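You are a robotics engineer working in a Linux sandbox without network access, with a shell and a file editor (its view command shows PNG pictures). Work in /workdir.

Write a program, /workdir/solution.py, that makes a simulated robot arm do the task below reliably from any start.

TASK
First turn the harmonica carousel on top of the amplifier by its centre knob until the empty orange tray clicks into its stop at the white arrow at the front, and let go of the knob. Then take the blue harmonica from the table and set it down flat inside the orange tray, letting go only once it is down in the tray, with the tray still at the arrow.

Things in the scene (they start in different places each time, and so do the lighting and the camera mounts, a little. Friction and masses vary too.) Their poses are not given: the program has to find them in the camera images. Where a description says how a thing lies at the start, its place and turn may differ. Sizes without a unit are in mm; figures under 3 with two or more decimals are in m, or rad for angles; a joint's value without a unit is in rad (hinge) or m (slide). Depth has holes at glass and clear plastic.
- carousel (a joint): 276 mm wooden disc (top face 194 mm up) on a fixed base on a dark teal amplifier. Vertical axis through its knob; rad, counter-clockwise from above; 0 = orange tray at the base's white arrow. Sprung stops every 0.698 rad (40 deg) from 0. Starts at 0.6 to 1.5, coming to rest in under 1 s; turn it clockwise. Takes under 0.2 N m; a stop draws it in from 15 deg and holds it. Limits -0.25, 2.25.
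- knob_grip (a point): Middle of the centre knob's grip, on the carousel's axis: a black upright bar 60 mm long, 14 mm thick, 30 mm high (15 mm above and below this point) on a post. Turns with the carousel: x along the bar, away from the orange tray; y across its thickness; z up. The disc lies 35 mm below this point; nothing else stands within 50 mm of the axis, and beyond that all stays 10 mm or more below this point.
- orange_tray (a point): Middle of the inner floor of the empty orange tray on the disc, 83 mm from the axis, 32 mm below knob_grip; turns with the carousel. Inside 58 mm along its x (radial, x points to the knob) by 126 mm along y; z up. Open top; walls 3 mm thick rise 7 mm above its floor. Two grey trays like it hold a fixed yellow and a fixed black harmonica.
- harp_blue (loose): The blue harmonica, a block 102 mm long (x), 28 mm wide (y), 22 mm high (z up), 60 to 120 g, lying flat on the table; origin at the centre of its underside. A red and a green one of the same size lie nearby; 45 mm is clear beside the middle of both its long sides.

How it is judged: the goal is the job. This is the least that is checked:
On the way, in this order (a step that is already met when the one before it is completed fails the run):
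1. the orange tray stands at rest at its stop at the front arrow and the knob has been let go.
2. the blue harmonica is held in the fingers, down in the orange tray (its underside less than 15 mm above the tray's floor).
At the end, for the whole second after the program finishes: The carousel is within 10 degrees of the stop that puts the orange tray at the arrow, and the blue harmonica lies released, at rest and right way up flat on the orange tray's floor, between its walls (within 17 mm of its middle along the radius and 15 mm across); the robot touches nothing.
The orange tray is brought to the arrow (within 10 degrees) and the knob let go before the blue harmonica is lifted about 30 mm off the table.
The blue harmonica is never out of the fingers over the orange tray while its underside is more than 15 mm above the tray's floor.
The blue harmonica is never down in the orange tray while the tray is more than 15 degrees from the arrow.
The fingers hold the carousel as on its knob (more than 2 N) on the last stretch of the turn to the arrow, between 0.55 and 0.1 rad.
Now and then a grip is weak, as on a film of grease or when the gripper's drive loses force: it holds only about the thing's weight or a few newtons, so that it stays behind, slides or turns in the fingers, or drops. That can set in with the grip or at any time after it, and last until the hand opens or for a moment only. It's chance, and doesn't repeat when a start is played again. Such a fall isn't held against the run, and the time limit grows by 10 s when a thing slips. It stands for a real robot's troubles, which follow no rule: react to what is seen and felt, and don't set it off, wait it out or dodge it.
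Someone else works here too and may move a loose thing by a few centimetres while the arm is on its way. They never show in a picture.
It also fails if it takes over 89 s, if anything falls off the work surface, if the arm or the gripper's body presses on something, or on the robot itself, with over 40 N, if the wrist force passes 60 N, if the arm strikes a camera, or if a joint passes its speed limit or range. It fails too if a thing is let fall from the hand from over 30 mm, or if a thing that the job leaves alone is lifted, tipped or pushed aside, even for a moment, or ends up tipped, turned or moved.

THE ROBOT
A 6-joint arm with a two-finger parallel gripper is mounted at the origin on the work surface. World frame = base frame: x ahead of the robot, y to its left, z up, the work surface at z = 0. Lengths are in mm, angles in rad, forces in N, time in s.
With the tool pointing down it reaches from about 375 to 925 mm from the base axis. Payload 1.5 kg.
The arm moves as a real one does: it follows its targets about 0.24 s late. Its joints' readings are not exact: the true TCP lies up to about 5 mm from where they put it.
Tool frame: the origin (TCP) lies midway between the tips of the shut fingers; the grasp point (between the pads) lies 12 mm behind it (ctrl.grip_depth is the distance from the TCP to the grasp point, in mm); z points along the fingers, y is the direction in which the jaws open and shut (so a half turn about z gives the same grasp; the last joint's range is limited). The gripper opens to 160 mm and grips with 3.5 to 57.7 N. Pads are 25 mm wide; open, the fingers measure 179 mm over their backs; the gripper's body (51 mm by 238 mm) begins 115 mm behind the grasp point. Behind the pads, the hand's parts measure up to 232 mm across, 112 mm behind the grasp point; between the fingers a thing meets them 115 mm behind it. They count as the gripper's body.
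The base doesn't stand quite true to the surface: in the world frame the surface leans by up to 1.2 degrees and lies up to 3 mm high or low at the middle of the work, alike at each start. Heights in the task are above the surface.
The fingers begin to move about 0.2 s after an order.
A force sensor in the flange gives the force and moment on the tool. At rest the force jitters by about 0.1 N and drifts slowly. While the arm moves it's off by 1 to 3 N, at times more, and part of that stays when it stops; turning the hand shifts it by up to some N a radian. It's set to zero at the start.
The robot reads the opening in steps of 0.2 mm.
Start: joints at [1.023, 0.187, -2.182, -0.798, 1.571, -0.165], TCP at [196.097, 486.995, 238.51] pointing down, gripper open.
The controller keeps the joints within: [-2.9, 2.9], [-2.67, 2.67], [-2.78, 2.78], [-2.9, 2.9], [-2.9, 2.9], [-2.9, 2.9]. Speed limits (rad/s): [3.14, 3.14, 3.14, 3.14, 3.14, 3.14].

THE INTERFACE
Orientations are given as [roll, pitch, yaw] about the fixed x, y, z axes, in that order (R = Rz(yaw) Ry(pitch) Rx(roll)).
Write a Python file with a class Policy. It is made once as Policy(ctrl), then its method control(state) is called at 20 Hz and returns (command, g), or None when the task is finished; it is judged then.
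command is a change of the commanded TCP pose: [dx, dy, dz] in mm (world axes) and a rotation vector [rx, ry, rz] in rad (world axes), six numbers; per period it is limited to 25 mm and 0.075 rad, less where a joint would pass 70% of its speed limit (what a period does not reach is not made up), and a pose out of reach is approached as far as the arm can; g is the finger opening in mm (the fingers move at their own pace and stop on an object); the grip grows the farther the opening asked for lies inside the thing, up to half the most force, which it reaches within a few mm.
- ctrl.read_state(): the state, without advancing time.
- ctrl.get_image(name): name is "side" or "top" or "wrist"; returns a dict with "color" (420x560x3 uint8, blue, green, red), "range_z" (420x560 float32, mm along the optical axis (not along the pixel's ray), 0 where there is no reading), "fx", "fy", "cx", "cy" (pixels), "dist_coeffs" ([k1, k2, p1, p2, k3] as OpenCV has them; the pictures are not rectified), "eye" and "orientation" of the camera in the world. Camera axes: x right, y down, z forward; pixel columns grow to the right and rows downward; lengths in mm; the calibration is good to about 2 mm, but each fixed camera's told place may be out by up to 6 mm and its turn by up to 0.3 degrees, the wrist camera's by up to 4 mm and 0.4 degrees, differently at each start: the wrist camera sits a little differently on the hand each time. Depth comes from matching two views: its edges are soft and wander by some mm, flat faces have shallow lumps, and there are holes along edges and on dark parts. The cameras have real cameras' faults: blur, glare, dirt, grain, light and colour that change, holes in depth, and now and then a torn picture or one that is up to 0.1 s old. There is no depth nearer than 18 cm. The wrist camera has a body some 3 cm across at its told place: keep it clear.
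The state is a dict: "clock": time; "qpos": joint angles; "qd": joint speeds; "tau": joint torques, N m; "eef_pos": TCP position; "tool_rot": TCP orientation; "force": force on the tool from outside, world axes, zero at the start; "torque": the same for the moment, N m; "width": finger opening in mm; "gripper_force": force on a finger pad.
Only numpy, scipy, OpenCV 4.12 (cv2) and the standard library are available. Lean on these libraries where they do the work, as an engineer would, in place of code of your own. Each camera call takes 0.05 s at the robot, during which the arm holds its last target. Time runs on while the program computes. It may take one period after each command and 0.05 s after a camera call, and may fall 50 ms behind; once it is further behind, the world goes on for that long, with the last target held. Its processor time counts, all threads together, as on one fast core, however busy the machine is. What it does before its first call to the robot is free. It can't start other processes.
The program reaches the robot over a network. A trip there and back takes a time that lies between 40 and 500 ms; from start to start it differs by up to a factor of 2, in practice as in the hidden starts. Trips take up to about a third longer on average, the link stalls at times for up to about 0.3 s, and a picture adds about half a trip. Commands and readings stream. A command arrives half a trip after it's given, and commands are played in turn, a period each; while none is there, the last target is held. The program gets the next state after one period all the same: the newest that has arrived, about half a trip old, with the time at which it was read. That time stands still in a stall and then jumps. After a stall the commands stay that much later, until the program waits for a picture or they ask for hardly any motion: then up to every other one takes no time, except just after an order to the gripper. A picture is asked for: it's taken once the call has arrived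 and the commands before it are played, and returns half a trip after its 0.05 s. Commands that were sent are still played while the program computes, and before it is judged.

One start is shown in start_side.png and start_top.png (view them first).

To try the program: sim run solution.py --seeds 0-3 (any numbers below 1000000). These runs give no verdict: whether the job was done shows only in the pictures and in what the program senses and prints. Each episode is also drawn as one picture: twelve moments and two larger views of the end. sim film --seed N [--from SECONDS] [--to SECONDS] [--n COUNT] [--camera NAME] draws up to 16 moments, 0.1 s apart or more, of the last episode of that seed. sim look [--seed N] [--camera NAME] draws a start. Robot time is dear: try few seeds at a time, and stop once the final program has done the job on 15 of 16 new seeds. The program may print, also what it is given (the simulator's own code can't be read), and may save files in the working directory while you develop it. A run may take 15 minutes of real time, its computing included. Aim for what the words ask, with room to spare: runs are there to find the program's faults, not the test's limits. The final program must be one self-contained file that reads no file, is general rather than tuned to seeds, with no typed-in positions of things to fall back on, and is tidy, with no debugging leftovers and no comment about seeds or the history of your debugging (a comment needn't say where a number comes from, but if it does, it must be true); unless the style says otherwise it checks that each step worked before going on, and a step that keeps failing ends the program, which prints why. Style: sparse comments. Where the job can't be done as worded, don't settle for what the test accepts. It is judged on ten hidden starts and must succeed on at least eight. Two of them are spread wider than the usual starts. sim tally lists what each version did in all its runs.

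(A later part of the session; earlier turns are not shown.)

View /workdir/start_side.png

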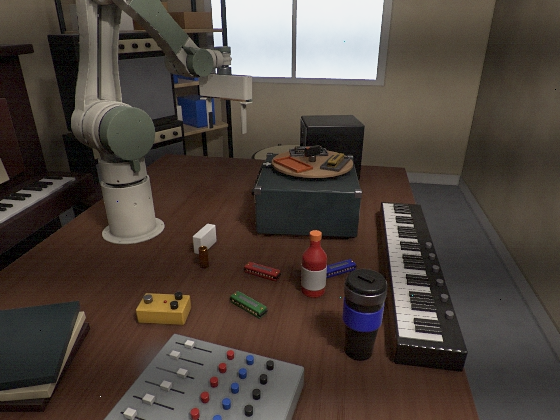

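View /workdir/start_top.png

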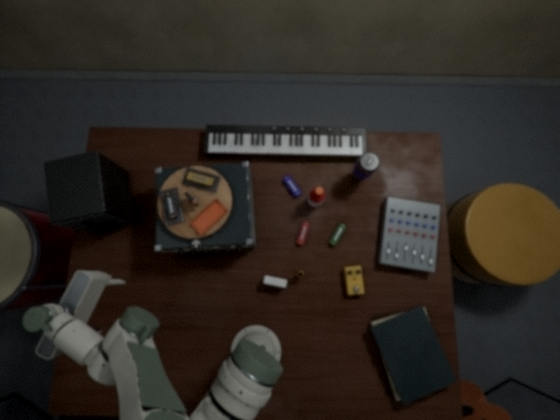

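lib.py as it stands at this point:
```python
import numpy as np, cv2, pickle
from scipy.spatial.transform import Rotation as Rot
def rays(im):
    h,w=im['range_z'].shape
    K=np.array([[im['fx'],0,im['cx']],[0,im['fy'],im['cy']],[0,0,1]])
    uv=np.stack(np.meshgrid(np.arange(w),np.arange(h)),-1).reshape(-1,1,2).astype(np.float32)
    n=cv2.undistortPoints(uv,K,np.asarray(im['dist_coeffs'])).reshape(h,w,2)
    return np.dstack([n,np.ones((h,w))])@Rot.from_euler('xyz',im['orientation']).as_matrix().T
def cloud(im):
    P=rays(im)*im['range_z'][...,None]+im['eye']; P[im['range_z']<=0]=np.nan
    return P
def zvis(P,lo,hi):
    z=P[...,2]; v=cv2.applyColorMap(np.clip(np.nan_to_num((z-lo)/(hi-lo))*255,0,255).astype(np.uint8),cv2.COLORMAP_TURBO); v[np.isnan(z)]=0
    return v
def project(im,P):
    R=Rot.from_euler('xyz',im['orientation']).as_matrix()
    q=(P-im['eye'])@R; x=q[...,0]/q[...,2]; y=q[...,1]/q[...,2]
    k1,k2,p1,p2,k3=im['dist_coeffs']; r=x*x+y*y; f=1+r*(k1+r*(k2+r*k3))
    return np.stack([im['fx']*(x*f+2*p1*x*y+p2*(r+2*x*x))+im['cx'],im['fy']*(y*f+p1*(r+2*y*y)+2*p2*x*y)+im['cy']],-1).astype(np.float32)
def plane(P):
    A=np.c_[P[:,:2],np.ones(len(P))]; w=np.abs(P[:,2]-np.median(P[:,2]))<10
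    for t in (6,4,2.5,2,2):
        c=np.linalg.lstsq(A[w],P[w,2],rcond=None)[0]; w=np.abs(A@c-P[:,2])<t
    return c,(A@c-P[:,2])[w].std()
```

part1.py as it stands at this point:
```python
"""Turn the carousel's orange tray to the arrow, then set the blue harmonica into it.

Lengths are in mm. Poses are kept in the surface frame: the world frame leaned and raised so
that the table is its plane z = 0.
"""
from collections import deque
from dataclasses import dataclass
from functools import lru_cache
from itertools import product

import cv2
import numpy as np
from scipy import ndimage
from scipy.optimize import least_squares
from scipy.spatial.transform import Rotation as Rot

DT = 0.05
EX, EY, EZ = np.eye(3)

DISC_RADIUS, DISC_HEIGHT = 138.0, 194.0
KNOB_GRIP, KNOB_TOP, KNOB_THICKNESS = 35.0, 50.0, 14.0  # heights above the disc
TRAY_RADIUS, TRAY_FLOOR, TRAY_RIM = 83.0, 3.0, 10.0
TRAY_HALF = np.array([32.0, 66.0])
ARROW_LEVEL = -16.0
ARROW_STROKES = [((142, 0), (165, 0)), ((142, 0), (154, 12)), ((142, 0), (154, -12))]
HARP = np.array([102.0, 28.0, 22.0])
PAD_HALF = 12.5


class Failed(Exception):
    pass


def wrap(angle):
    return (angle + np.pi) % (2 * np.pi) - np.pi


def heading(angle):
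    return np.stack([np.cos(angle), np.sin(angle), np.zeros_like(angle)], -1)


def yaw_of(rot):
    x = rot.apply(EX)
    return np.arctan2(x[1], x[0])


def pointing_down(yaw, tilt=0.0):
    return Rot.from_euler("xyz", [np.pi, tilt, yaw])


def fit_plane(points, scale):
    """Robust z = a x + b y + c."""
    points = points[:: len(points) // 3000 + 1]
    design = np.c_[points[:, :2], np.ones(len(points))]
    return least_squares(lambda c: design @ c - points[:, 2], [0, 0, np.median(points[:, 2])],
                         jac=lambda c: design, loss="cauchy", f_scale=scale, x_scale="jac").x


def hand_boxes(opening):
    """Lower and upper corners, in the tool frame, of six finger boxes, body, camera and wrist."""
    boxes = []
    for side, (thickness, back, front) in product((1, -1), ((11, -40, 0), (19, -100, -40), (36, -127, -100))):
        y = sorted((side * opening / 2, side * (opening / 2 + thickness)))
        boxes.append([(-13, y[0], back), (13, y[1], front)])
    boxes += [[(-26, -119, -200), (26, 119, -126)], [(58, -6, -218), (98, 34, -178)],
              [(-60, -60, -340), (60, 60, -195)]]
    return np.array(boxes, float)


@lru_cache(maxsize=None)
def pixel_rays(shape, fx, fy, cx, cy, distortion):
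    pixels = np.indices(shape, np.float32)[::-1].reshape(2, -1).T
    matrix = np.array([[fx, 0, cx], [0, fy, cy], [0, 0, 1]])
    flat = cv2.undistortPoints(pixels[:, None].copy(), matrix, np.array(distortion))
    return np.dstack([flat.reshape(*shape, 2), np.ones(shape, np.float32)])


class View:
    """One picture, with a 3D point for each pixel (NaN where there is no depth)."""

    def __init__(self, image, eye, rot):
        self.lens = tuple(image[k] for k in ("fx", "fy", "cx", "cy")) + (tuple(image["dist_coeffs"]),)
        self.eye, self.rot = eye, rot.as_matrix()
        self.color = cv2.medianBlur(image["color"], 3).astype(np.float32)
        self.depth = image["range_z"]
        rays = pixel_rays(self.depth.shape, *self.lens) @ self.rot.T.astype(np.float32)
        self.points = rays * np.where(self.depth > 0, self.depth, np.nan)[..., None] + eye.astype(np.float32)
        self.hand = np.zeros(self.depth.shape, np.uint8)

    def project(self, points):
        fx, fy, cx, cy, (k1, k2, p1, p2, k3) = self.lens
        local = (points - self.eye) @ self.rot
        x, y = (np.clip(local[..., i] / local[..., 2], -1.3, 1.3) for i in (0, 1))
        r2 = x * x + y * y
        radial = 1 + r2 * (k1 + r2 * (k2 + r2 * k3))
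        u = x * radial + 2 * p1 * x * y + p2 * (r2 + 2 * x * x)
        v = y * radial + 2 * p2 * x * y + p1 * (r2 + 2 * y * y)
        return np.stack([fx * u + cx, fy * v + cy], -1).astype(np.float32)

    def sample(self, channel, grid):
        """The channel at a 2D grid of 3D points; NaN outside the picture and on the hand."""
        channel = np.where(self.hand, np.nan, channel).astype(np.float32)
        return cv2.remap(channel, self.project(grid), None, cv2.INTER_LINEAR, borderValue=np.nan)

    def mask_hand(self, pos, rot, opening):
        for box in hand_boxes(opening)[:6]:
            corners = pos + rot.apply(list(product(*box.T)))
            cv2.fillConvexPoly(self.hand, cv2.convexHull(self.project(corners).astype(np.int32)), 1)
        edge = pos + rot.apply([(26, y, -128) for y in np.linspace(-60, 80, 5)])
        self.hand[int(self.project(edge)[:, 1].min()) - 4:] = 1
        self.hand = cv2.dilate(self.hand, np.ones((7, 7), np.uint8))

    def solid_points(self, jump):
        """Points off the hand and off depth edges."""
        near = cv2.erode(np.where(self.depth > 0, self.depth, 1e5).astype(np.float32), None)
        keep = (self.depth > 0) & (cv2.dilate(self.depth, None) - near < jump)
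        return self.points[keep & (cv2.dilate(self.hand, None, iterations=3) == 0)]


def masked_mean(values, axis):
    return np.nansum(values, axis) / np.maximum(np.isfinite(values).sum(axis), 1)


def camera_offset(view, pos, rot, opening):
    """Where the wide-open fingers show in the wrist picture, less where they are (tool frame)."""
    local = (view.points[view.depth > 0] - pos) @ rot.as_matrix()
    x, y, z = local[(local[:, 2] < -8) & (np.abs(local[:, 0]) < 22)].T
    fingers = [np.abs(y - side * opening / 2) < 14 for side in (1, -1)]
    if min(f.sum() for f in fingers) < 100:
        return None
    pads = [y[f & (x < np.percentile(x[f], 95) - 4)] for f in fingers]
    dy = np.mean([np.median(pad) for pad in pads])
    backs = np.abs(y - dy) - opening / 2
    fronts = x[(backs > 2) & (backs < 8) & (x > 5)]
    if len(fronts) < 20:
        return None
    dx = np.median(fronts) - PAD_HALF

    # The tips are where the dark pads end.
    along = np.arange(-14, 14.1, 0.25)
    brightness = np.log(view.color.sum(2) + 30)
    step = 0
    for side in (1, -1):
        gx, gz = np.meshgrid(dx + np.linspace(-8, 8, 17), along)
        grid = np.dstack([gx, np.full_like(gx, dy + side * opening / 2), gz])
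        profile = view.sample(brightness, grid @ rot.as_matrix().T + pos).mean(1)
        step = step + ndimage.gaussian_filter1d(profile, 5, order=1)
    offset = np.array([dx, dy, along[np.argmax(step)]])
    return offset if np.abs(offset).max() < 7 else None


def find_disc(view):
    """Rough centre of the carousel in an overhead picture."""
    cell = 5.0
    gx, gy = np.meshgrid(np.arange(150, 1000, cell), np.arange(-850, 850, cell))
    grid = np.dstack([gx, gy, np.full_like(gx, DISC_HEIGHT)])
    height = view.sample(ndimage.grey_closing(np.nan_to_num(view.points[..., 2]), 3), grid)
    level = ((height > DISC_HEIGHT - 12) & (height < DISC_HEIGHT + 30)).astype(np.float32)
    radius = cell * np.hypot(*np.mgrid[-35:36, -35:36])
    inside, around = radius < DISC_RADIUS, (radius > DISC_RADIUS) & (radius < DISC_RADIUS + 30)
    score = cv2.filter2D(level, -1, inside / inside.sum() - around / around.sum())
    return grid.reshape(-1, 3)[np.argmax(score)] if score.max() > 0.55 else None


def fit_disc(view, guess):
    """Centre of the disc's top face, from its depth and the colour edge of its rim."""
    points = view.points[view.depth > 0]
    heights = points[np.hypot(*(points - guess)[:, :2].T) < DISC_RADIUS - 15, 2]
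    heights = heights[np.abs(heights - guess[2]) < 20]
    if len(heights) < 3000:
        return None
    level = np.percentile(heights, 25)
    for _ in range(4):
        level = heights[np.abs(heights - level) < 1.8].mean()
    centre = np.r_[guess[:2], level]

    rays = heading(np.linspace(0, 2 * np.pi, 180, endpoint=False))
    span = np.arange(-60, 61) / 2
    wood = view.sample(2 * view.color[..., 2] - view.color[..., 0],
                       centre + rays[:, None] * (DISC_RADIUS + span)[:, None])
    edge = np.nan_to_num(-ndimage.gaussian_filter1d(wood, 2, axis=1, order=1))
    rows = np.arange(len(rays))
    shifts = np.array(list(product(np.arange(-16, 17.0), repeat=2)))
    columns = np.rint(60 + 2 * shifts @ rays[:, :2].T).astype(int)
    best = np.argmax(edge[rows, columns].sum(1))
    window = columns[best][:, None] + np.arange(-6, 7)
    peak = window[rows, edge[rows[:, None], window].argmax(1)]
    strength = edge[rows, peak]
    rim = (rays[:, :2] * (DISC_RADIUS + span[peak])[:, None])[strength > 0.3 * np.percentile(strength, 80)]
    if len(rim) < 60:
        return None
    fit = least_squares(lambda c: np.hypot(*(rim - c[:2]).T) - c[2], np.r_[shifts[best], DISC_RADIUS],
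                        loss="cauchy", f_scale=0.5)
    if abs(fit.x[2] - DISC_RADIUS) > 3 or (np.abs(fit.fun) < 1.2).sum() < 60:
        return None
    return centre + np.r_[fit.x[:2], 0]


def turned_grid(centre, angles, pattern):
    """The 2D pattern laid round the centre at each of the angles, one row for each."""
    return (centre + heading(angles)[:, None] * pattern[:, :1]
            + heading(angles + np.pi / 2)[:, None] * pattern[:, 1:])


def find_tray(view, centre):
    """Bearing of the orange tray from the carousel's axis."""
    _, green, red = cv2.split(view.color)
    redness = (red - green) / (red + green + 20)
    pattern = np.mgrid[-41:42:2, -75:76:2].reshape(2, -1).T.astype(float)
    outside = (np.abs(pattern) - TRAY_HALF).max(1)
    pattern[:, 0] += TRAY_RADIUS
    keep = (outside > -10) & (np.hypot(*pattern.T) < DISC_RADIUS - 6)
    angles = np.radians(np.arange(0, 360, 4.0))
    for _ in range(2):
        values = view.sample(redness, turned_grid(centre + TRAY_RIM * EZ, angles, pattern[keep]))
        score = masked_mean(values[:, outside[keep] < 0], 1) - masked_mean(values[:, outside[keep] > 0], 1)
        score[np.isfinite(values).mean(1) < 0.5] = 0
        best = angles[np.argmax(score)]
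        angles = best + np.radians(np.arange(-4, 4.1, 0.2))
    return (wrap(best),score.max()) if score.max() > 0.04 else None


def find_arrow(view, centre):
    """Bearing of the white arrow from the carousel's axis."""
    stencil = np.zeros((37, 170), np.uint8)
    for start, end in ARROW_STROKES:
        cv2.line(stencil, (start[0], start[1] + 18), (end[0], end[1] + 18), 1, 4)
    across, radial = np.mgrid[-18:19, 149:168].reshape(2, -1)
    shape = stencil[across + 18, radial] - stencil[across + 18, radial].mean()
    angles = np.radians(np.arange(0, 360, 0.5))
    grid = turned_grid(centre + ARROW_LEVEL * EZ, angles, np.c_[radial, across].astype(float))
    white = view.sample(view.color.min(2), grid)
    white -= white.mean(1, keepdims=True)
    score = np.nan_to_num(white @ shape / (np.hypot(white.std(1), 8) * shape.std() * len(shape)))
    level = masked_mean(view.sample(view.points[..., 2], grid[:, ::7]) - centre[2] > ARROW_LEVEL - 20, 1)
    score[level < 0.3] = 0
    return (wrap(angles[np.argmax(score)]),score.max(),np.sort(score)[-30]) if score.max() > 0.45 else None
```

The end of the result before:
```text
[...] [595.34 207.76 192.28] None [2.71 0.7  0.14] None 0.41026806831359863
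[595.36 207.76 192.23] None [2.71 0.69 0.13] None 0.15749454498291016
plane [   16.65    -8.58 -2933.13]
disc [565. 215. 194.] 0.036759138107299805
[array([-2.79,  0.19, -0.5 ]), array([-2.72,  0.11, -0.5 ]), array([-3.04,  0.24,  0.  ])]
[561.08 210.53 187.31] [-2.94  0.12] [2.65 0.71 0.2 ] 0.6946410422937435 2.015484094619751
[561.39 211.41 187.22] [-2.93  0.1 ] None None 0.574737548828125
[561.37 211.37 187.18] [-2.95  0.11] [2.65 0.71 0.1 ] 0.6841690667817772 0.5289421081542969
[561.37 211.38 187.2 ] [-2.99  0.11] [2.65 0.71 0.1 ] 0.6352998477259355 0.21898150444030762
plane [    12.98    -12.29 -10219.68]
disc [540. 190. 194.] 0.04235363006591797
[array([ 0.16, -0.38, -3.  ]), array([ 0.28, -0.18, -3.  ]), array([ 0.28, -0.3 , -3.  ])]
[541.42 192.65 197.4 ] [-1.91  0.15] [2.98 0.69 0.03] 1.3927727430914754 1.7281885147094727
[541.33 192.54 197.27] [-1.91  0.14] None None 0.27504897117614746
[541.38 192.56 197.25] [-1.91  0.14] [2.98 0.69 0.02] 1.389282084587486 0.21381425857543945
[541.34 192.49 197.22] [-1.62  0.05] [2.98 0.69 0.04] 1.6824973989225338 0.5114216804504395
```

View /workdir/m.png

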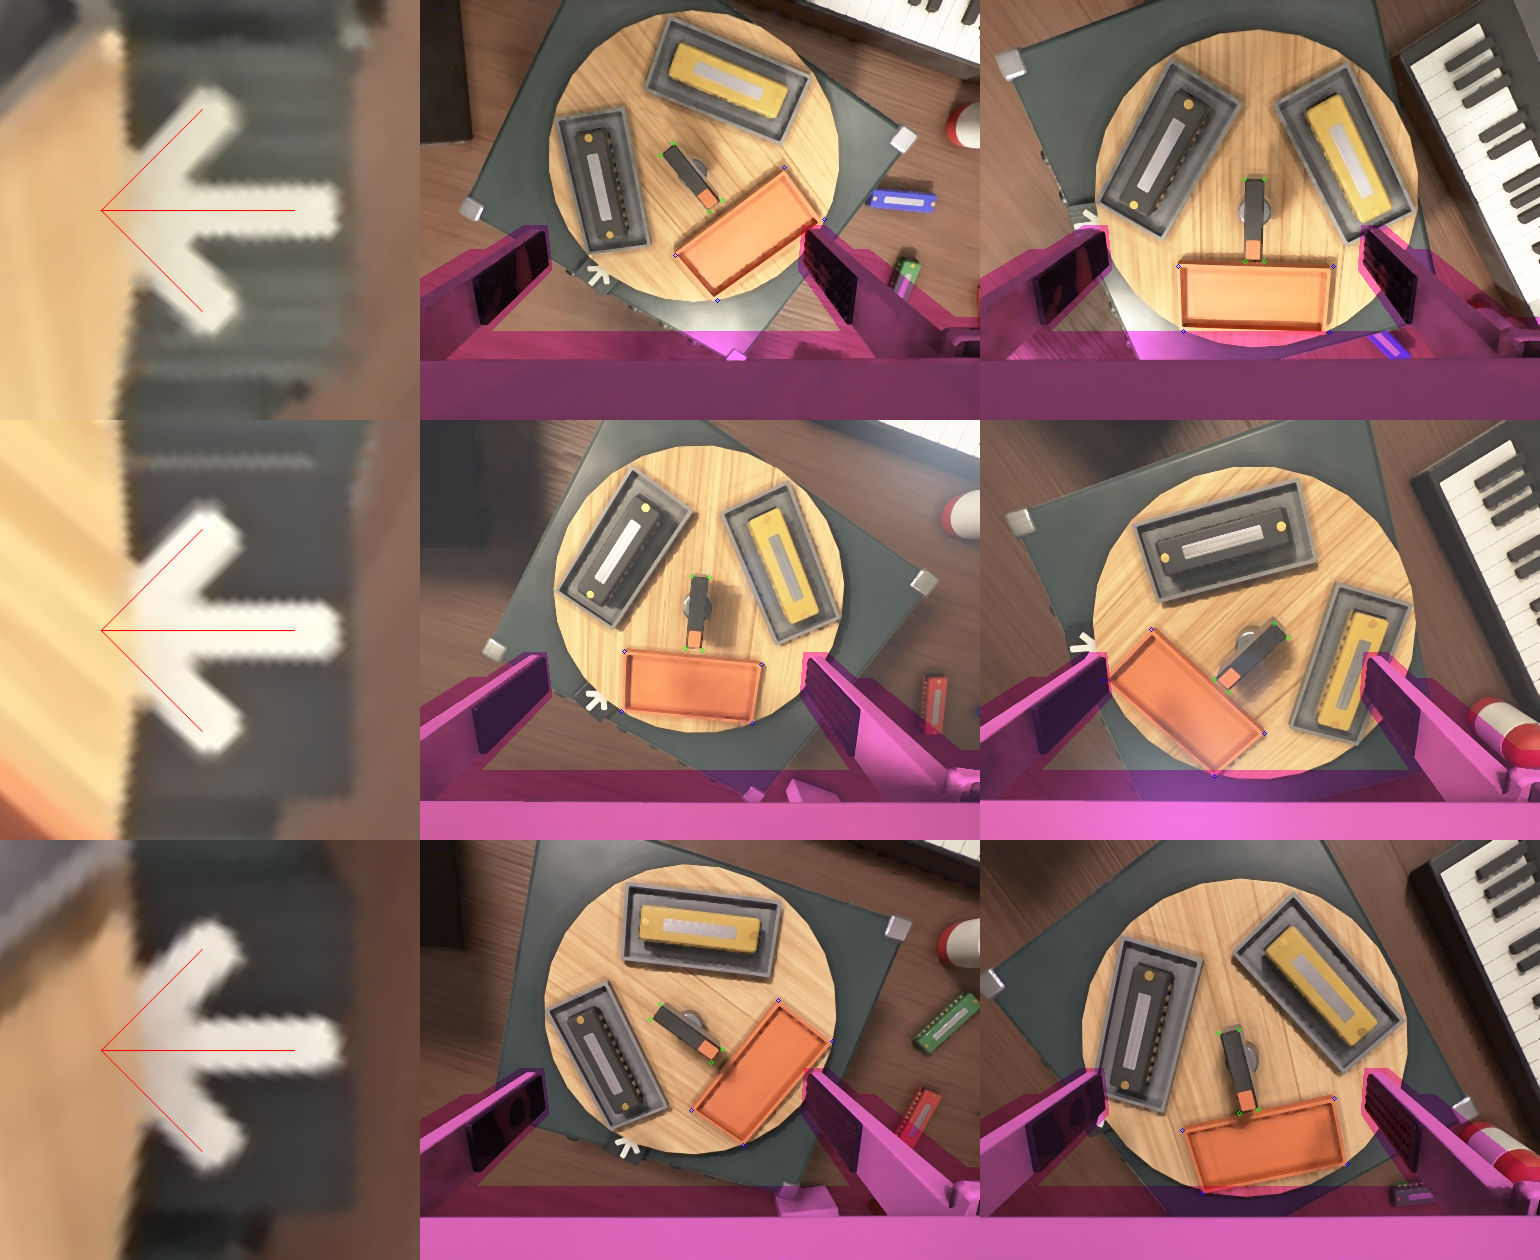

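```bash
cd /workdir; python3 - <<'E'
s=open('part1.py').read()
s=s.replace("[((142, 0), (165, 0)), ((142, 0), (154, 12)), ((142, 0), (154, -12))]","[((144, 0), (167, 0)), ((144, 0), (155, 11)), ((144, 0), (155, -11))]")
s=s.replace("(wrap(best),score.max()) if","wrap(best) if").replace("(wrap(angles[np.argmax(score)]),score.max(),np.sort(score)[-30]) if","wrap(angles[np.argmax(score)]) if")
s=s.replace("(26, y, -128)","(26, y, -134)").replace("np.zeros((37, 170), np.uint8)","np.zeros((37, 172), np.uint8)").replace("149:168","149:170")
s=s.replace('''def yaw_of(rot):
    x = rot.apply(EX)
    return np.arctan2(x[1], x[0])
''','''def bearing(vector):
    return np.arctan2(vector[1], vector[0])
''')
s+='''

@dataclass
class Harp:
    top: np.ndarray  # middle of the face that is up
    yaw: float
    slope: float  # rise along yaw
    length: float
    width: float
    plate: float  # share of the middle strip that is not blue


def blue_patches(view, threshold, least):
    blue, green, red = cv2.split(view.color)
    mask = ((blue - np.maximum(green, red)) / (blue + 25) > threshold).astype(np.uint8)
    count, labels, stats, _ = cv2.connectedComponentsWithStats(
        cv2.morphologyEx(mask, cv2.MORPH_CLOSE, np.ones((5, 5), np.uint8)))
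    for label in 1 + np.argsort(-stats[1:, cv2.CC_STAT_AREA])[:12]:
        if stats[label, cv2.CC_STAT_AREA] >= least:
            hull = cv2.convexHull(cv2.findNonZero((labels == label).astype(np.uint8)))
            yield cv2.fillConvexPoly(np.zeros_like(mask), hull, 1) > 0, mask > 0


def spot_harp(view):
    """Rough place of the blue harmonica in a picture from a fixed camera."""
    for threshold in (0.3, 0.22, 0.15):
        found = []
        for patch, _ in blue_patches(view, threshold, 30):
            points = view.points[patch & (view.depth > 0)]
            if len(points) < 20:
                continue
            middle = np.median(points, 0)
            spread = np.sqrt(12 * np.linalg.eigvalsh(np.cov(points[:, :2].T)))
            low, high = np.percentile(points[:, 2], [10, 90])
            resting = 4 < middle[2] < 38 or 165 < middle[2] < 250
            if resting and high - low < 28 and 70 < spread[1] < 135 and spread[0] < 50:
                found.append((abs(spread[1] - HARP[0]), middle))
        if found:
            return min(found, key=lambda f: f[0])[1]
    return None


def fit_harp(view, near):
    """The blue harmonica in a wrist picture: its top from depth, its outline from colour."""
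    for threshold in (0.25, 0.17, 0.1):
        for patch, blue in blue_patches(view, threshold, 400):
            points = view.points[(cv2.erode(patch.astype(np.uint8), None, iterations=2) > 0) & (view.depth > 0)]
            if len(points) < 200 or np.linalg.norm(np.median(points, 0) - near) > 250:
                continue
            middle = np.median(points, 0)
            axis = np.r_[np.linalg.eigh(np.cov(points[:, :2].T))[1][:, 1], 0]
            along = (points - middle) @ axis
            slope, _, level = fit_plane(np.c_[along, 0 * along, points[:, 2]], 1.0)
            middle[2] = level
            normal = EZ - slope * axis
            face = patch & ~((view.points - middle) @ normal < -5)
            rays = pixel_rays(view.depth.shape, *view.lens)[face] @ view.rot.T
            flat = view.eye + rays * ((middle - view.eye) @ normal / (rays @ normal))[:, None]
            axis = np.r_[np.linalg.eigh(np.cov(flat[:, :2].T))[1][:, 1], 0]
            slope = -normal @ axis
            frame = np.array([(axis + slope * EZ) / np.hypot(1, slope), np.cross(EZ, axis)])
            local = (flat - middle) @ frame.T
            low, high = np.percentile(local, [1, 99], axis=0)
            length, width = (high - low) / 0.98
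            if 90 < length < 114 and 16 < width < 38:
                strip = (np.abs(local - (low + high) / 2) < (25, 3)).all(1)
                return Harp(middle + (low + high) / 2 @ frame, bearing(axis), slope, length, width,
                            1 - blue[face][strip].mean())
    return None
'''
open('part1.py','w').write(s)
E
cat > t2.py <<'E'
from part1 import *
import pickle,glob,time
np.set_printoptions(precision=2,suppress=True,linewidth=200)
rows=[]
for f in sorted(glob.glob('d/ex_*')):
    log,ims=pickle.load(open(f,'rb'))
    im=ims[0][1]; v=View(im,im['eye'],Rot.from_euler('xyz',im['orientation'])); P=v.points[v.depth>0]
    P=P[(abs(P[:,2])<30)&(np.hypot(P[:,0],P[:,1])<900)]; pl=fit_plane(P,2)
    S=Rot.align_vectors([EZ],[[-pl[0],-pl[1],1]])[0]; o=pl[2]*EZ
    mk=lambda im:View(im,S.apply(im['eye']-o),S*Rot.from_euler('xyz',im['orientation']))
    for n,i,s in ims:
        if n!='wrist': print(n,spot_harp(mk(i)))
    v=mk(ims[-3][1]); t=time.process_time(); h=fit_harp(v,spot_harp(mk(im))); print(h,time.process_time()-t)
    gx,gy=np.meshgrid(np.arange(-70,70,.2),np.arange(-30,30,.2)); G=h.top+gx[...,None]*heading(h.yaw)+gy[...,None]*heading(h.yaw+np.pi/2)
    A=cv2.remap(v.color,v.project(G),None,1).astype(np.uint8); cv2.rectangle(A,(95,80),(605,220),(0,255,0))
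    from lib import zvis
    B=cv2.remap(zvis(v.points-h.top,-25,5),v.project(G),None,1); cv2.rectangle(B,(95,80),(605,220),(0,0,0))
    rows.append(np.hstack([A,B]))
cv2.imwrite('m.png',np.vstack(rows))
E
python3 t2.py
```

View /workdir/m.png

```text
top [ 614.91 -103.42   20.29]
side [ 616.85 -105.85   15.73]
side [ 618.08 -108.05   17.41]
top None
side [ 616.87 -110.19   16.6 ]
Harp(top=array([ 623.75, -107.86,   17.63]), yaw=np.float64(1.7862446138447474), slope=np.float64(-5.28877248147787e-05), length=np.float64(96.47274278409171), width=np.float64(26.517749848404726), plate=np.float64(1.0)) 0.047021757
top [ 549.44 -296.36   19.15]
side [ 545.42 -305.09    6.34]
side [ 539.7  -303.86    9.3 ]
top [ 549.37 -296.15   18.33]
side [ 543.97 -305.22    5.97]
Harp(top=array([ 537.96, -300.03,   16.19]), yaw=np.float64(3.1014054429865188), slope=np.float64(-0.0014922283682491928), length=np.float64(94.51939023939215), width=np.float64(26.975201237764605), plate=np.float64(1.0)) 0.0380739080000001
top [ 486.77 -345.86   21.84]
side [ 489.39 -337.82   14.4 ]
side [ 489.36 -337.     13.76]
top [ 483.87 -347.34   20.91]
side [ 489.4  -340.59   15.18]
Harp(top=array([ 487.33, -341.32,   26.52]), yaw=np.float64(0.8172964781175004), slope=np.float64(0.0019079317032939386), length=np.float64(96.6444376681182), width=np.float64(25.991737722437403), plate=np.float64(1.0)) 0.026816328
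```

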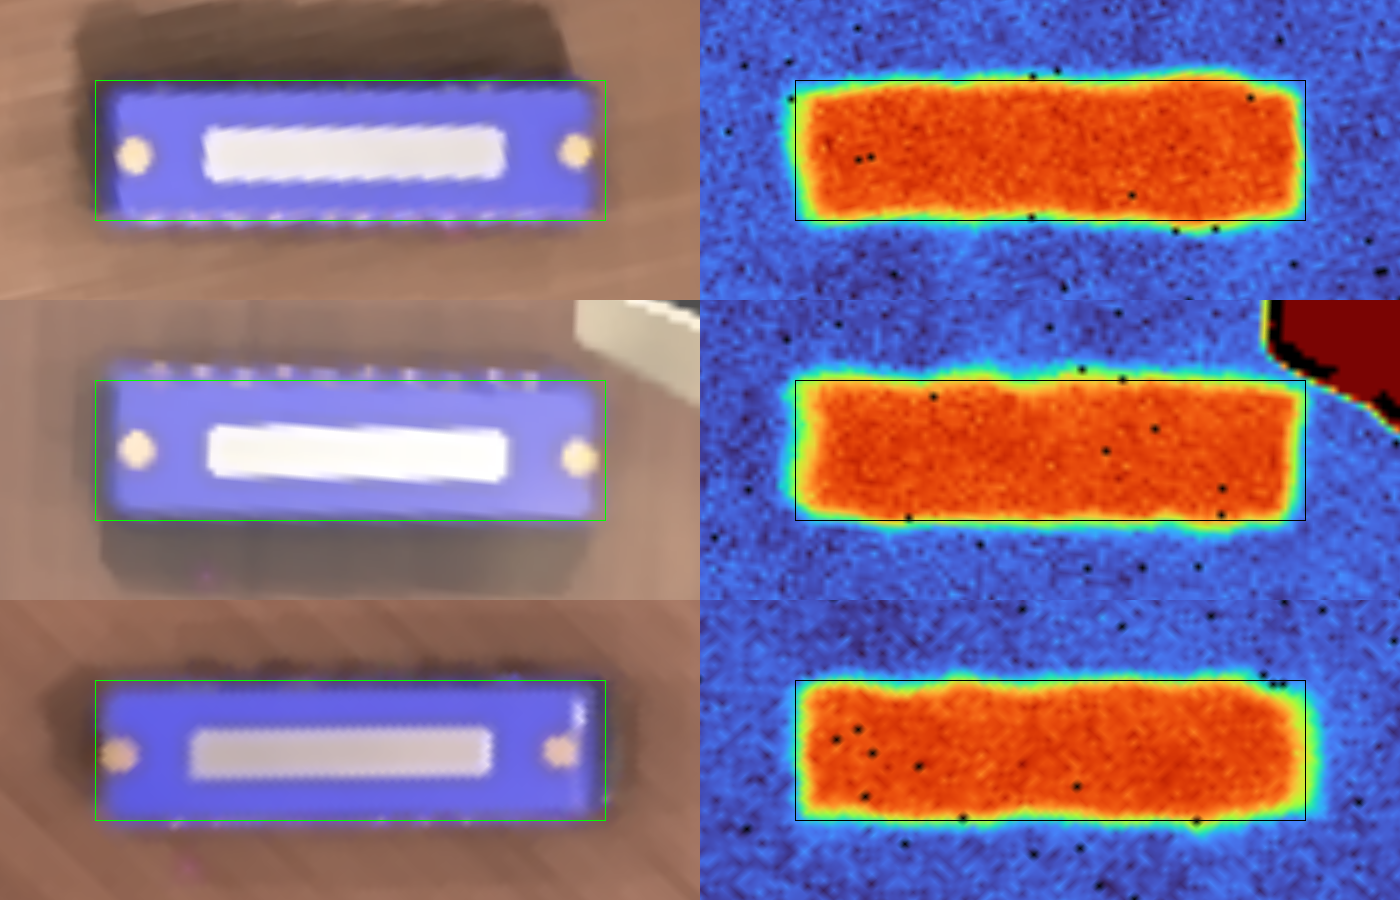

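```bash
cd /workdir; sed -i 's/@ normal < -5)/@ normal < -10)/; s/if 90 < length < 114/if 88 < length < 114/' part1.py
cat > part2.py <<'E'


@dataclass
class Grasp:
    pos: np.ndarray
    yaw: float
    tilt: float
    opening: float
    span: float  # the harmonica's size between the pads


def clearance(obstacles, pos, yaw, tilt, opening):
    """Least distances of the fingers, and of the rest of the hand, from the obstacle points."""
    if len(obstacles) < 4:
        return np.inf, np.inf
    local = ((obstacles - pos) @ pointing_down(yaw, tilt).as_matrix()).astype(np.float32)
    gaps = []
    for low, high in hand_boxes(opening).astype(np.float32):
        outside = np.maximum(low - local, local - high)
        gaps.append(np.linalg.norm(np.maximum(outside, 0), axis=1) + np.minimum(outside.max(1), 0))
    return tuple(np.partition(np.min(part, 0), 3)[3] for part in (gaps[:6], gaps[6:]))


def obstacles_round(harp, cloud):
    """What stands round the harmonica, as solid columns."""
    offset = cloud - harp.top
    along, across = np.abs(offset @ heading(harp.yaw)), np.abs(offset @ heading(harp.yaw + np.pi / 2))
    own = (along < HARP[0] / 2 + 6) & (across < HARP[1] / 2 + 6) & (offset[:, 2] < 12)
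    near = (np.hypot(along, across) < 230) & (offset[:, 2] > -HARP[2] + 4.5) & (cloud[:, 2] < CLUTTER_HEIGHT)
    cells = np.rint(offset[near & ~own] / 4).astype(int)
    tops = np.full((121, 121), -100)
    np.maximum.at(tops, (cells[:, 0] + 60, cells[:, 1] + 60), cells[:, 2])
    outline = tops > ndimage.grey_erosion(tops, 3) + 3
    columns = []
    for drop in range(0, 60, 4):
        i, j = np.nonzero((tops - drop > -6) & (outline | (drop == 0)))
        columns.append(4.0 * np.c_[i - 60, j - 60, tops[i, j] - drop])
    return harp.top + np.vstack(columns)


def reachable_yaws(yaw, pos):
    """The two hand turns that give the same grasp, as far as the last joint allows them."""
    offsets = wrap(np.array([yaw, yaw + np.pi]) - bearing(pos))
    return bearing(pos) + offsets[np.abs(offsets) < 2.3]


def plan_grasp(harp, cloud, hand_yaw):
    """The plainest grasp that has room, or else the one with the most."""
    obstacles = obstacles_round(harp, cloud)
    sides, ends = (0.0, HARP[1], (64, 48)), (np.pi / 2, HARP[0], (124,))
    best, best_room = None, 0.25
    for (turn, span, openings), tilt in [(sides, 0), (sides, 0.3), (ends, 0), (sides, 0.55), (ends, 0.45)]:
        yaws = sorted(reachable_yaws(harp.yaw + turn, harp.top), key=lambda y: abs(y - hand_yaw))
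        depths = (GRIP_DEPTH, SHALLOW_GRIP_DEPTH) if turn == 0 else (SHALLOW_GRIP_DEPTH,)
        for depth, yaw, lean, opening in product(depths, yaws, {tilt, -tilt}, openings):
            pos = (harp.top - (depth - PAD_HALF * abs(np.sin(lean))) * EZ
                   - 7 * np.sin(lean) * heading(yaw))
            fingers, body = clearance(obstacles, pos, yaw, lean, opening)
            room = min(fingers / 5, body / 18)
            if room > best_room:
                best, best_room = Grasp(pos, yaw, lean, opening, span), room
            if room >= 1:
                return best
    return best


class Arm:
    """Motion and sensing in the surface frame. Methods that take time are generators of commands."""

    def __init__(self, ctrl):
        self.ctrl = ctrl
        self.lean, self.origin = Rot.identity(), np.zeros(3)
        self.camera_error = np.zeros(3)
        self.recent = deque(maxlen=60)
        self.update(ctrl.read_state())
        self.opening = self.width
        self.held = None
        self.overview = ctrl.get_image("top")
        points = self.view(self.overview).solid_points(25)
        a, b, c = fit_plane(points[(np.abs(points[:, 2]) < 30) & (np.hypot(*points[:, :2].T) < 900)], 2.0)
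        self.lean, self.origin = Rot.align_vectors([EZ], [[-a, -b, 1]])[0], c * EZ

        image = ctrl.get_image("wrist")
        self.update(ctrl.read_state())
        self.adopt_pose()
        eye, rot = self.to_surface(image["eye"], image["orientation"])
        self.mount = self.rot.inv().apply(eye - self.pos), self.rot.inv() * rot
        self.first_wrist_image = image

    def to_surface(self, pos, angles):
        return self.lean.apply(pos - self.origin), self.lean * Rot.from_euler("xyz", angles)

    def update(self, state):
        self.state = state
        self.clock, self.width = state["clock"], state["width"]
        if not self.recent or self.clock > self.recent[-1]["clock"]:
            self.recent.append(state)

    def history(self, key, seconds):
        """Readings that cover the last so many seconds."""
        clocks = [s["clock"] for s in self.recent]
        first = max(0, np.searchsorted(clocks, self.clock - seconds, "right") - 1)
        return np.array([s[key] for s in self.recent])[first:]

    def pose(self):
        return self.to_surface(self.state["eef_pos"], self.state["tool_rot"])

    def force(self, seconds=0.1):
        return self.lean.apply(self.history("force", seconds).mean(0))

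    def adopt_pose(self):
        self.pos, self.rot = self.pose()
        _, self.tilt, yaw = self.rot.as_euler("xyz")
        self.yaw = bearing(self.pos) + wrap(yaw - bearing(self.pos))

    def view(self, image):
        return View(image, *self.to_surface(image["eye"], image["orientation"]))

    def hand_pose(self, image):
        eye, rot = self.to_surface(image["eye"], image["orientation"])
        rot = rot * self.mount[1].inv()
        return eye - rot.apply(self.mount[0]), rot

    def wrist_view(self, image=None):
        image = image or self.ctrl.get_image("wrist")
        eye, rot = self.to_surface(image["eye"], image["orientation"])
        hand_pos, hand_rot = self.hand_pose(image)
        view = View(image, eye - hand_rot.apply(self.camera_error), rot)
        view.mask_hand(hand_pos, hand_rot, self.width)
        return view

    def calibrate(self, images):
        offsets = [camera_offset(self.view(i), *self.hand_pose(i), self.width) for i in images]
        offsets = [o for o in offsets if o is not None]
        if offsets:
            self.camera_error = np.median(offsets, 0)
        return bool(offsets)

    def step(self, pos=None, yaw=None, tilt=None):
        command = np.zeros(6)
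        if pos is not None:
            rot, to_world = pointing_down(yaw, tilt), self.lean.inv()
            command = np.r_[to_world.apply(pos - self.pos), to_world.apply((rot * self.rot.inv()).as_rotvec())]
            self.pos, self.rot, self.yaw, self.tilt = pos, rot, yaw, tilt
        yield command, float(self.opening)
        if self.held and self.width < self.held - 4:
            self.held = None
            raise Setback("the harmonica slipped out of the fingers")

    def move(self, pos, yaw=None, tilt=None, speed=400.0, spin=1.1, until=None):
        """Smooth straight move; returns True if `until` cut it short."""
        start = np.r_[self.pos, self.yaw, self.tilt]
        change = np.r_[pos, self.yaw if yaw is None else yaw, self.tilt if tilt is None else tilt] - start
        distance, angle = np.linalg.norm(change[:3]), np.linalg.norm(change[3:])
        duration = max(1.5 * distance / speed, 1.5 * angle / spin, np.sqrt(distance / 170), np.sqrt(angle / 0.8), DT)
        for t in np.linspace(0, 1, int(np.ceil(duration / DT)) + 1)[1:]:
            target = start + change * t * t * (3 - 2 * t)
            yield from self.step(target[:3], *target[3:])
            if until and until():
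                return True
        return False

    def settle(self, tolerance=1.0, until=None):
        """Wait until the arm has arrived, or has come to rest; returns True if `until` cut it short."""
        start = self.clock
        while self.clock < start + 4:
            yield from self.step()
            if until and until():
                return True
            pos, rot = self.pose()
            error = np.linalg.norm(pos - self.pos) + 100 * (rot * self.rot.inv()).magnitude()
            if error < tolerance and np.ptp(self.history("eef_pos", 0.1), axis=0).max() < tolerance:
                return False
            if self.clock > start + 1.3 and np.ptp(self.history("qpos", 0.45), axis=0).max() < 0.001:
                break
        if error > 25:
            raise Failed("the arm does not reach its target")
        if error > 3 and np.linalg.norm(self.force()) < 6:
            self.adopt_pose()
        return False

    def pressing(self, limit):
        """A test for a change of the wrist force from what it is now."""
        rest = self.force(0.2)
        return lambda: np.linalg.norm(self.force(0.04) - rest) > limit

    def descend(self, pos, speed, tolerance=1.0):
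        """Guarded move that backs off when it meets something."""
        start, bumped = self.pos, self.pressing(9)
        if (yield from self.move(pos, speed=speed, until=bumped)) or (yield from self.settle(tolerance, bumped)):
            yield from self.move(start)
            raise Setback("the hand met something on its way down")

    def set_fingers(self, opening):
        """Order an opening and wait until the fingers have stopped."""
        self.opening, start, before = opening, self.clock, self.width
        while self.clock < start + 3:
            yield from self.step()
            moved = abs(self.width - before) > 1.5 or abs(self.width - opening) < 1
            if moved and np.ptp(self.history("width", 0.15)) < 0.5:
                return

    def travel(self, pos, yaw, height, tilt=0.0, speed=400.0):
        """Up to the given height, across, and down."""
        if self.pos[2] < height - 1:
            yield from self.move(np.r_[self.pos[:2], height], speed=speed)
        yield from self.move(np.r_[pos[:2], max(height, pos[2])], yaw, tilt, speed)
        if pos[2] < height:
            yield from self.move(pos, speed=speed)


class Policy:
    def __init__(self, ctrl):
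        cv2.setNumThreads(1)
        self.ctrl = ctrl
        self.arm = Arm(ctrl)
        self.steps = self.run()

    def control(self, state):
        self.arm.update(state)
        try:
            return next(self.steps, None)
        except Failed as reason:
            print(f"Stopped: {reason}")
            return None

    def run(self):
        yield from self.survey()
        yield from self.keep_trying(self.turn_carousel, 5, "turn the tray to the arrow")
        yield from self.keep_trying(self.stow_harp, 6, "set the harmonica into the tray")
        print("Done: the blue harmonica lies in the orange tray at the arrow")

    def keep_trying(self, action, tries, aim):
        for _ in range(tries):
            try:
                return (yield from action())
            except Setback as reason:
                print(f"{self.arm.clock:.1f} s: {reason}")
        yield from self.arm.move(np.r_[self.arm.pos[:2], max(self.arm.pos[2], self.safe_height)])
        yield from self.arm.settle(3)
        raise Failed(f"could not {aim} in {tries} tries")

    @property
    def safe_height(self):
        return self.centre[2] + KNOB_TOP + 20

    @property
    def tray_floor(self):
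        return self.centre + TRAY_RADIUS * heading(self.tray) + TRAY_FLOOR * EZ

    def knob_yaw(self, tray):
        return bearing(self.centre) + wrap(tray + np.pi - bearing(self.centre))

    def go_look_at_carousel(self, yaw):
        yield from self.arm.travel(self.centre - 50 * heading(yaw) + 135 * EZ, yaw, self.safe_height)
        yield from self.arm.settle(1.5)

    def read_carousel(self, view):
        """Centre and tray bearing, or None."""
        centre = fit_disc(view, self.centre)
        tray = None if centre is None else find_tray(view, centre)
        return None if tray is None else (centre, tray)

    def survey(self):
        arm = self.arm
        view = arm.view(arm.overview)
        for _ in range(4):
            self.centre = find_disc(view)
            if self.centre is not None:
                break
            view = arm.view(self.ctrl.get_image("top"))
        else:
            raise Failed("the carousel is not to be seen")
        clutter = view.solid_points(30)
        self.clutter = clutter[clutter[:, 2] > 45]
        self.last_seen = spot_harp(view)

        images = [arm.first_wrist_image]
        for yaw in (0.0, 0.7, -0.7, 1.5, -1.5):
            yield from self.go_look_at_carousel(yaw)
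            images += [self.ctrl.get_image("wrist") for _ in range(2)]
            if not arm.calibrate(images):
                continue
            readings = []
            for view in map(arm.wrist_view, images[-2:]):
                seen = self.read_carousel(view)
                arrow = seen and find_arrow(view, seen[0])
                if arrow is not None:
                    readings.append((*seen, arrow))
            if len(readings) == 2:
                (centre, tray, arrow), (centre2, tray2, arrow2) = readings
                if np.linalg.norm(centre - centre2) < 1.5 and max(abs(wrap(tray - tray2)), abs(wrap(arrow - arrow2))) < 0.05:
                    self.centre, self.tray, self.arrow = (centre + centre2) / 2, tray, arrow
                    return
        raise Failed("could not make out the carousel's tray and arrow")

    def check_carousel(self):
        """Look at the carousel again; returns the view and whether the tray is at the arrow."""
        for turn in (0.0, 0.3, -0.3):
            self.arm.opening = FULL_OPENING
            yield from self.go_look_at_carousel(self.knob_yaw(self.arrow) + turn)
            yield from self.arm.set_fingers(FULL_OPENING)
            for _ in range(2):
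                view = self.arm.wrist_view()
                seen = self.read_carousel(view)
                if seen and np.linalg.norm(seen[0] - self.centre) < 3:
                    self.tray = seen[1]
                    return view, abs(wrap(self.tray - self.arrow)) < np.radians(6)
        raise Failed("lost sight of the orange tray")

    def turn_carousel(self):
        arm = self.arm
        yaw = self.knob_yaw(self.tray)
        grip = self.centre + (KNOB_GRIP - self.ctrl.grip_depth + 2) * EZ
        above = self.centre + (KNOB_TOP + 14) * EZ
        arm.opening = KNOB_OPENING
        yield from arm.move(above, yaw)
        yield from arm.settle(2.5)
        yield from arm.descend(grip, 50)
        yield from arm.set_fingers(0)

        def firm():
            return abs(arm.width - KNOB_THICKNESS) < 3 and arm.history("gripper_force", 0.15).max() > FIRM_GRIP

        if firm():
            strained = arm.pressing(30)
            goal = yaw - wrap(self.tray - self.arrow)
            yield from arm.move(grip, goal, spin=0.7, until=lambda: strained() or not firm())
            yield from arm.settle(2.0, until=strained)
        yield from arm.set_fingers(KNOB_OPENING)
        yield from arm.move(above)
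        _, at_arrow = yield from self.check_carousel()
        if not at_arrow:
            raise Setback(f"the tray is {np.degrees(wrap(self.tray - self.arrow)):.0f} degrees from the arrow")

    def locate_harp(self):
        """Hover over the blue harmonica; returns it and the points seen round it."""
        arm = self.arm
        for attempt in range(4):
            if self.last_seen is None:
                for camera in ("top", "side"):
                    self.last_seen = spot_harp(arm.view(self.ctrl.get_image(camera)))
                    if self.last_seen is not None:
                        break
            if self.last_seen is None:
                yield from self.go_look_at_carousel(self.knob_yaw(self.arrow) + (-1) ** attempt * 0.6)
                harp = fit_harp(arm.wrist_view(), self.centre)
                self.last_seen = harp and harp.top
                continue
            yaw = bearing(self.last_seen) + (0.0, 0.8, -0.8, 1.4)[attempt]
            spot = self.last_seen - 50 * heading(yaw)
            arm.opening = FULL_OPENING
            yield from arm.travel(np.r_[spot[:2], max(self.safe_height, spot[2] + 90)], yaw, self.safe_height)
            yield from arm.settle(3)
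            for _ in range(2):
                view = arm.wrist_view()
                harp = fit_harp(view, self.last_seen)
                if harp:
                    return harp, np.vstack([self.clutter, view.solid_points(14)])
            self.last_seen = None
        raise Failed("cannot find the blue harmonica")

    def reach_for(self, harp, cloud):
        """Bring the open fingers round the harmonica, following it if it has been moved."""
        arm = self.arm
        for _ in range(5):
            self.last_seen = harp.top
            grasp = plan_grasp(harp, cloud, arm.yaw)
            if grasp is None:
                raise Setback("there is no room for the hand at the harmonica")
            above = grasp.pos + 38 * EZ
            shift = np.linalg.norm(above - arm.pos) + 120 * np.hypot(grasp.yaw - arm.yaw, grasp.tilt - arm.tilt)
            arm.opening = grasp.opening
            if shift < 12:
                yield from arm.move(above, grasp.yaw, grasp.tilt)
                yield from arm.descend(grasp.pos, 50)
                return harp, grasp
            yield from arm.travel(above, grasp.yaw, self.passing_height(cloud, above), grasp.tilt, speed=300)
            yield from arm.settle(2)
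            for _ in range(2):
                view = arm.wrist_view()
                harp = fit_harp(view, self.last_seen)
                if harp:
                    break
            else:
                self.last_seen = None
                raise Setback("the harmonica is no longer below the hand")
            cloud = np.vstack([cloud[cloud[:, 2] > harp.top[2] + 15], view.solid_points(10)])
        raise Setback("the harmonica does not keep its place")

    def passing_height(self, cloud, goal):
        """A height at which the hand may turn and cross from where it is to above the goal."""
        path = np.linspace(self.arm.pos[:2], goal[:2], 5)
        cloud = cloud[(cloud[:, 2] > goal[2] - 20) & (cloud[:, 2] < CLUTTER_HEIGHT)]
        distance = np.linalg.norm(cloud[:, None, :2] - path, axis=2).min(1)
        needed = np.where(distance < 100, cloud[:, 2] + 15, cloud[:, 2] - 60)[distance < 200]
        return np.max(needed, initial=goal[2])

    def measure_hold(self, grasp):
        """The top of the held harmonica in the tool frame, and the hand's tilt that makes it level."""
        arm = self.arm
        for _ in range(3):
            image = self.ctrl.get_image("wrist")
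            pos, rot = arm.hand_pose(image)
            harp = fit_harp(arm.wrist_view(image), pos)
            if harp:
                offset = rot.inv().apply(harp.top - pos) * (1, 0, 1)
                slope = harp.slope * np.cos(harp.yaw - arm.yaw)
                return offset, arm.tilt + np.arctan(slope)
            yield from arm.step()
        return None

    def touch_down(self, depth):
        """Creep down until the harmonica is carried from below; returns whether it is."""
        arm = self.arm
        rest = arm.force(0.2)[2]

        def carried():
            return arm.force(0.04)[2] - rest > 3.0

        lowest = arm.pos[2] - depth
        while arm.pos[2] > lowest and not carried():
            yield from arm.step(arm.pos - CREEP_SPEED * DT * EZ, arm.yaw, arm.tilt)
        if not carried() and not (yield from arm.settle(0.4, until=carried)):
            return False
        yield from arm.move(np.r_[arm.pos[:2], max(arm.pos[2], arm.pose()[0][2] - 0.2)])
        return True

    def let_go(self):
        arm = self.arm
        span, arm.held = arm.width, None
        yield from arm.set_fingers(span + 7)
        yield from arm.move(arm.pos + 25 * EZ, speed=100)

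    def stow_harp(self):
        arm = self.arm
        harp, grasp = yield from self.reach_for(*(yield from self.locate_harp()))
        yield from arm.set_fingers(grasp.span - 14)
        if abs(arm.width - grasp.span) > 3 or arm.history("gripper_force", 0.15).max() < FIRM_GRIP:
            reason = f"no firm hold (fingers {arm.width:.0f} mm apart, {arm.state['gripper_force']:.0f} N)"
            yield from arm.set_fingers(grasp.opening)
            raise Setback(reason)
        arm.held, self.last_seen = arm.width, None
        offset = arm.rot.inv().apply(harp.top - arm.pos) * (1, 0, 1)
        yield from arm.move(arm.pos + 20 * EZ, speed=80)
        yield from arm.settle(2)
        hold = yield from self.measure_hold(grasp)
        print('hold', offset, hold, grasp)

        top = self.tray_floor + HARP[2] * EZ
        yaws = reachable_yaws(self.tray + (np.pi / 2 if grasp.span < HARP[0] else 0), top)
        yaw = min(yaws, key=lambda y: abs(y - arm.yaw))
        tilt = grasp.tilt
        place = top - pointing_down(yaw, tilt).apply(offset)
        yield from arm.travel(place + 40 * EZ, yaw, self.safe_height, tilt, speed=350)
        yield from arm.move(place + 22 * EZ, speed=80)
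        yield from arm.settle(1.5)
        hold = yield from self.measure_hold(grasp)
        print('hold', hold)
        offset, tilt = hold
        place = top - pointing_down(yaw, tilt).apply(offset)
        yield from arm.move(place + 14 * EZ, yaw, tilt, speed=40)
        yield from arm.descend(place + 2.5 * EZ, 25)
        ok = yield from self.touch_down(6)
        print('touch', ok, arm.pos - place)
        yield from self.let_go()
        view, at_arrow = yield from self.check_carousel()
        harp = fit_harp(view, top)
        print(harp, top, self.tray, self.arrow, self.centre, arm.camera_error)
E
python3 - <<'E'
s=open('/workdir/part1.py').read()
s=s.replace('''PAD_HALF = 12.5


class Failed(Exception):
    pass
''','''PAD_HALF = 12.5

FULL_OPENING, KNOB_OPENING = 160.0, 50.0
GRIP_DEPTH, SHALLOW_GRIP_DEPTH = 16.0, 11.0  # fingertips below the harmonica's top
FIRM_GRIP = 10.0  # N
CREEP_SPEED = 3.0
CLUTTER_HEIGHT = 270.0  # anything seen above this is the robot


class Setback(Exception):
    """A step went wrong and may be tried again."""


class Failed(Exception):
    """The job cannot go on."""
''')
open('/workdir/part1.py','w').write(s)
E
cat > devtail.py <<'E'


import pickle as _pk
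_P=Policy
class _C:
    def __init__(s,c,log): s.c=c; s.log=log; s.grip_depth=c.grip_depth
    def read_state(s): return s.c.read_state()
    def get_image(s,n):
        im=s.c.get_image(n); s.log['ims'].append((n,im,s.c.read_state())); return im
class Policy(_P):
    def __init__(s,ctrl):
        np.set_printoptions(precision=2,suppress=True,linewidth=200)
        s.log=dict(ims=[],st=[]); super().__init__(_C(ctrl,s.log))
    def control(s,state):
        try: r=super().control(state)
        except Exception:
            import traceback; print(traceback.format_exc()); r=None
        a=s.arm; s.log['st'].append((state,a.pos.copy(),a.yaw,a.tilt,a.opening,a.pose()[0]))
        if r is None:
            s.log['cal']=(a.lean,a.origin,a.camera_error,a.mount,getattr(s,'centre',None))
            name='/workdir/d/r_%d.pk'%int(s.log['ims'][0][1]['eye'][0]*100); print(name); _pk.dump(s.log,open(name,'wb'))
        return r
E
cat part1.py part2.py > solution.py; cat solution.py devtail.py > dev.py; sim run dev.py --seeds 2-3
```

```text
seed 2: ran (40.83 s, 0.93 s of it while the program computed)
  peaks (forces smoothed over 0.04 s; joint_speed as a share of its limit): {'wrist_N': 8.61, 'joint_speed': 0.33}; upsets: ['harp_blue was moved 19 mm at 18.5 s']
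  printed:
    hold [ -0.   0. -16.] (array([  0.11,   0.  , -15.86]), np.float64(-0.004680795697768103)) Grasp(pos=array([ 559.23, -309.38,   -0.25]), yaw=np.float64(-0.025501891734038273), tilt=0, opening=64, span=np.float64(28.0))
    hold (array([  0.75,   0.  , -15.93]), np.float64(-0.005110243298839126))
    touch True [ 0.    0.   -0.63]
    Harp(top=array([487.69, 245.01, 213.28]), yaw=np.float64(1.0888932698326674), slope=np.float64(-0.007195778723525486), length=np.float64(95.04990654046891), width=np.float64(26.73684227937681), plate=np.float64(1.0)) [487.14 248.43 213.54] 2.652900463031381 2.652900463031381 [560.83 210.23 188.54] [-2.93  0.21  0.5 ]
    Done: the blue harmonica lies in the orange tray at the arrow
    /workdir/d/r_28523.pk
seed 3: ran (50.73 s, 0.68 s of it while the program computed)
  peaks (forces smoothed over 0.04 s; joint_speed as a share of its limit): {'wrist_N': 7.91, 'joint_speed': 0.35}; upsets: ['harp_blue was moved 25 mm at 17.7 s']
  printed:
    25.3 s: the harmonica slipped out of the fingers
    hold [  0.   0. -16.] (array([  0.55,  -0.  , -15.78]), np.float64(-0.006064596087410608)) Grasp(pos=array([ 477.1 , -323.26,    6.52]), yaw=np.float64(0.8101761156995035), tilt=0, opening=64, span=np.float64(28.0))
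    hold (array([  0.57,   0.  , -15.87]), np.float64(-0.005104461517481017))
    touch True [ 0.    0.   -0.85]
    Harp(top=array([462.06, 204.64, 222.06]), yaw=np.float64(1.4131521353532988), slope=np.float64(0.0002454860375603156), length=np.float64(96.08535697955303), width=np.float64(28.253328304498297), plate=np.float64(1.0)) [459.86 206.25 222.29] 2.981022362406315 2.9757863746503315 [541.74 192.7  197.29] [ 0.11 -0.24 -3.  ]
    Done: the blue harmonica lies in the orange tray at the arrow
    /workdir/d/r_29824.pk
seed 2 drawn, picture: /workdir/pics/film_7_2.png
seed 3 drawn, picture: /workdir/pics/film_7_3.png
2 run
```

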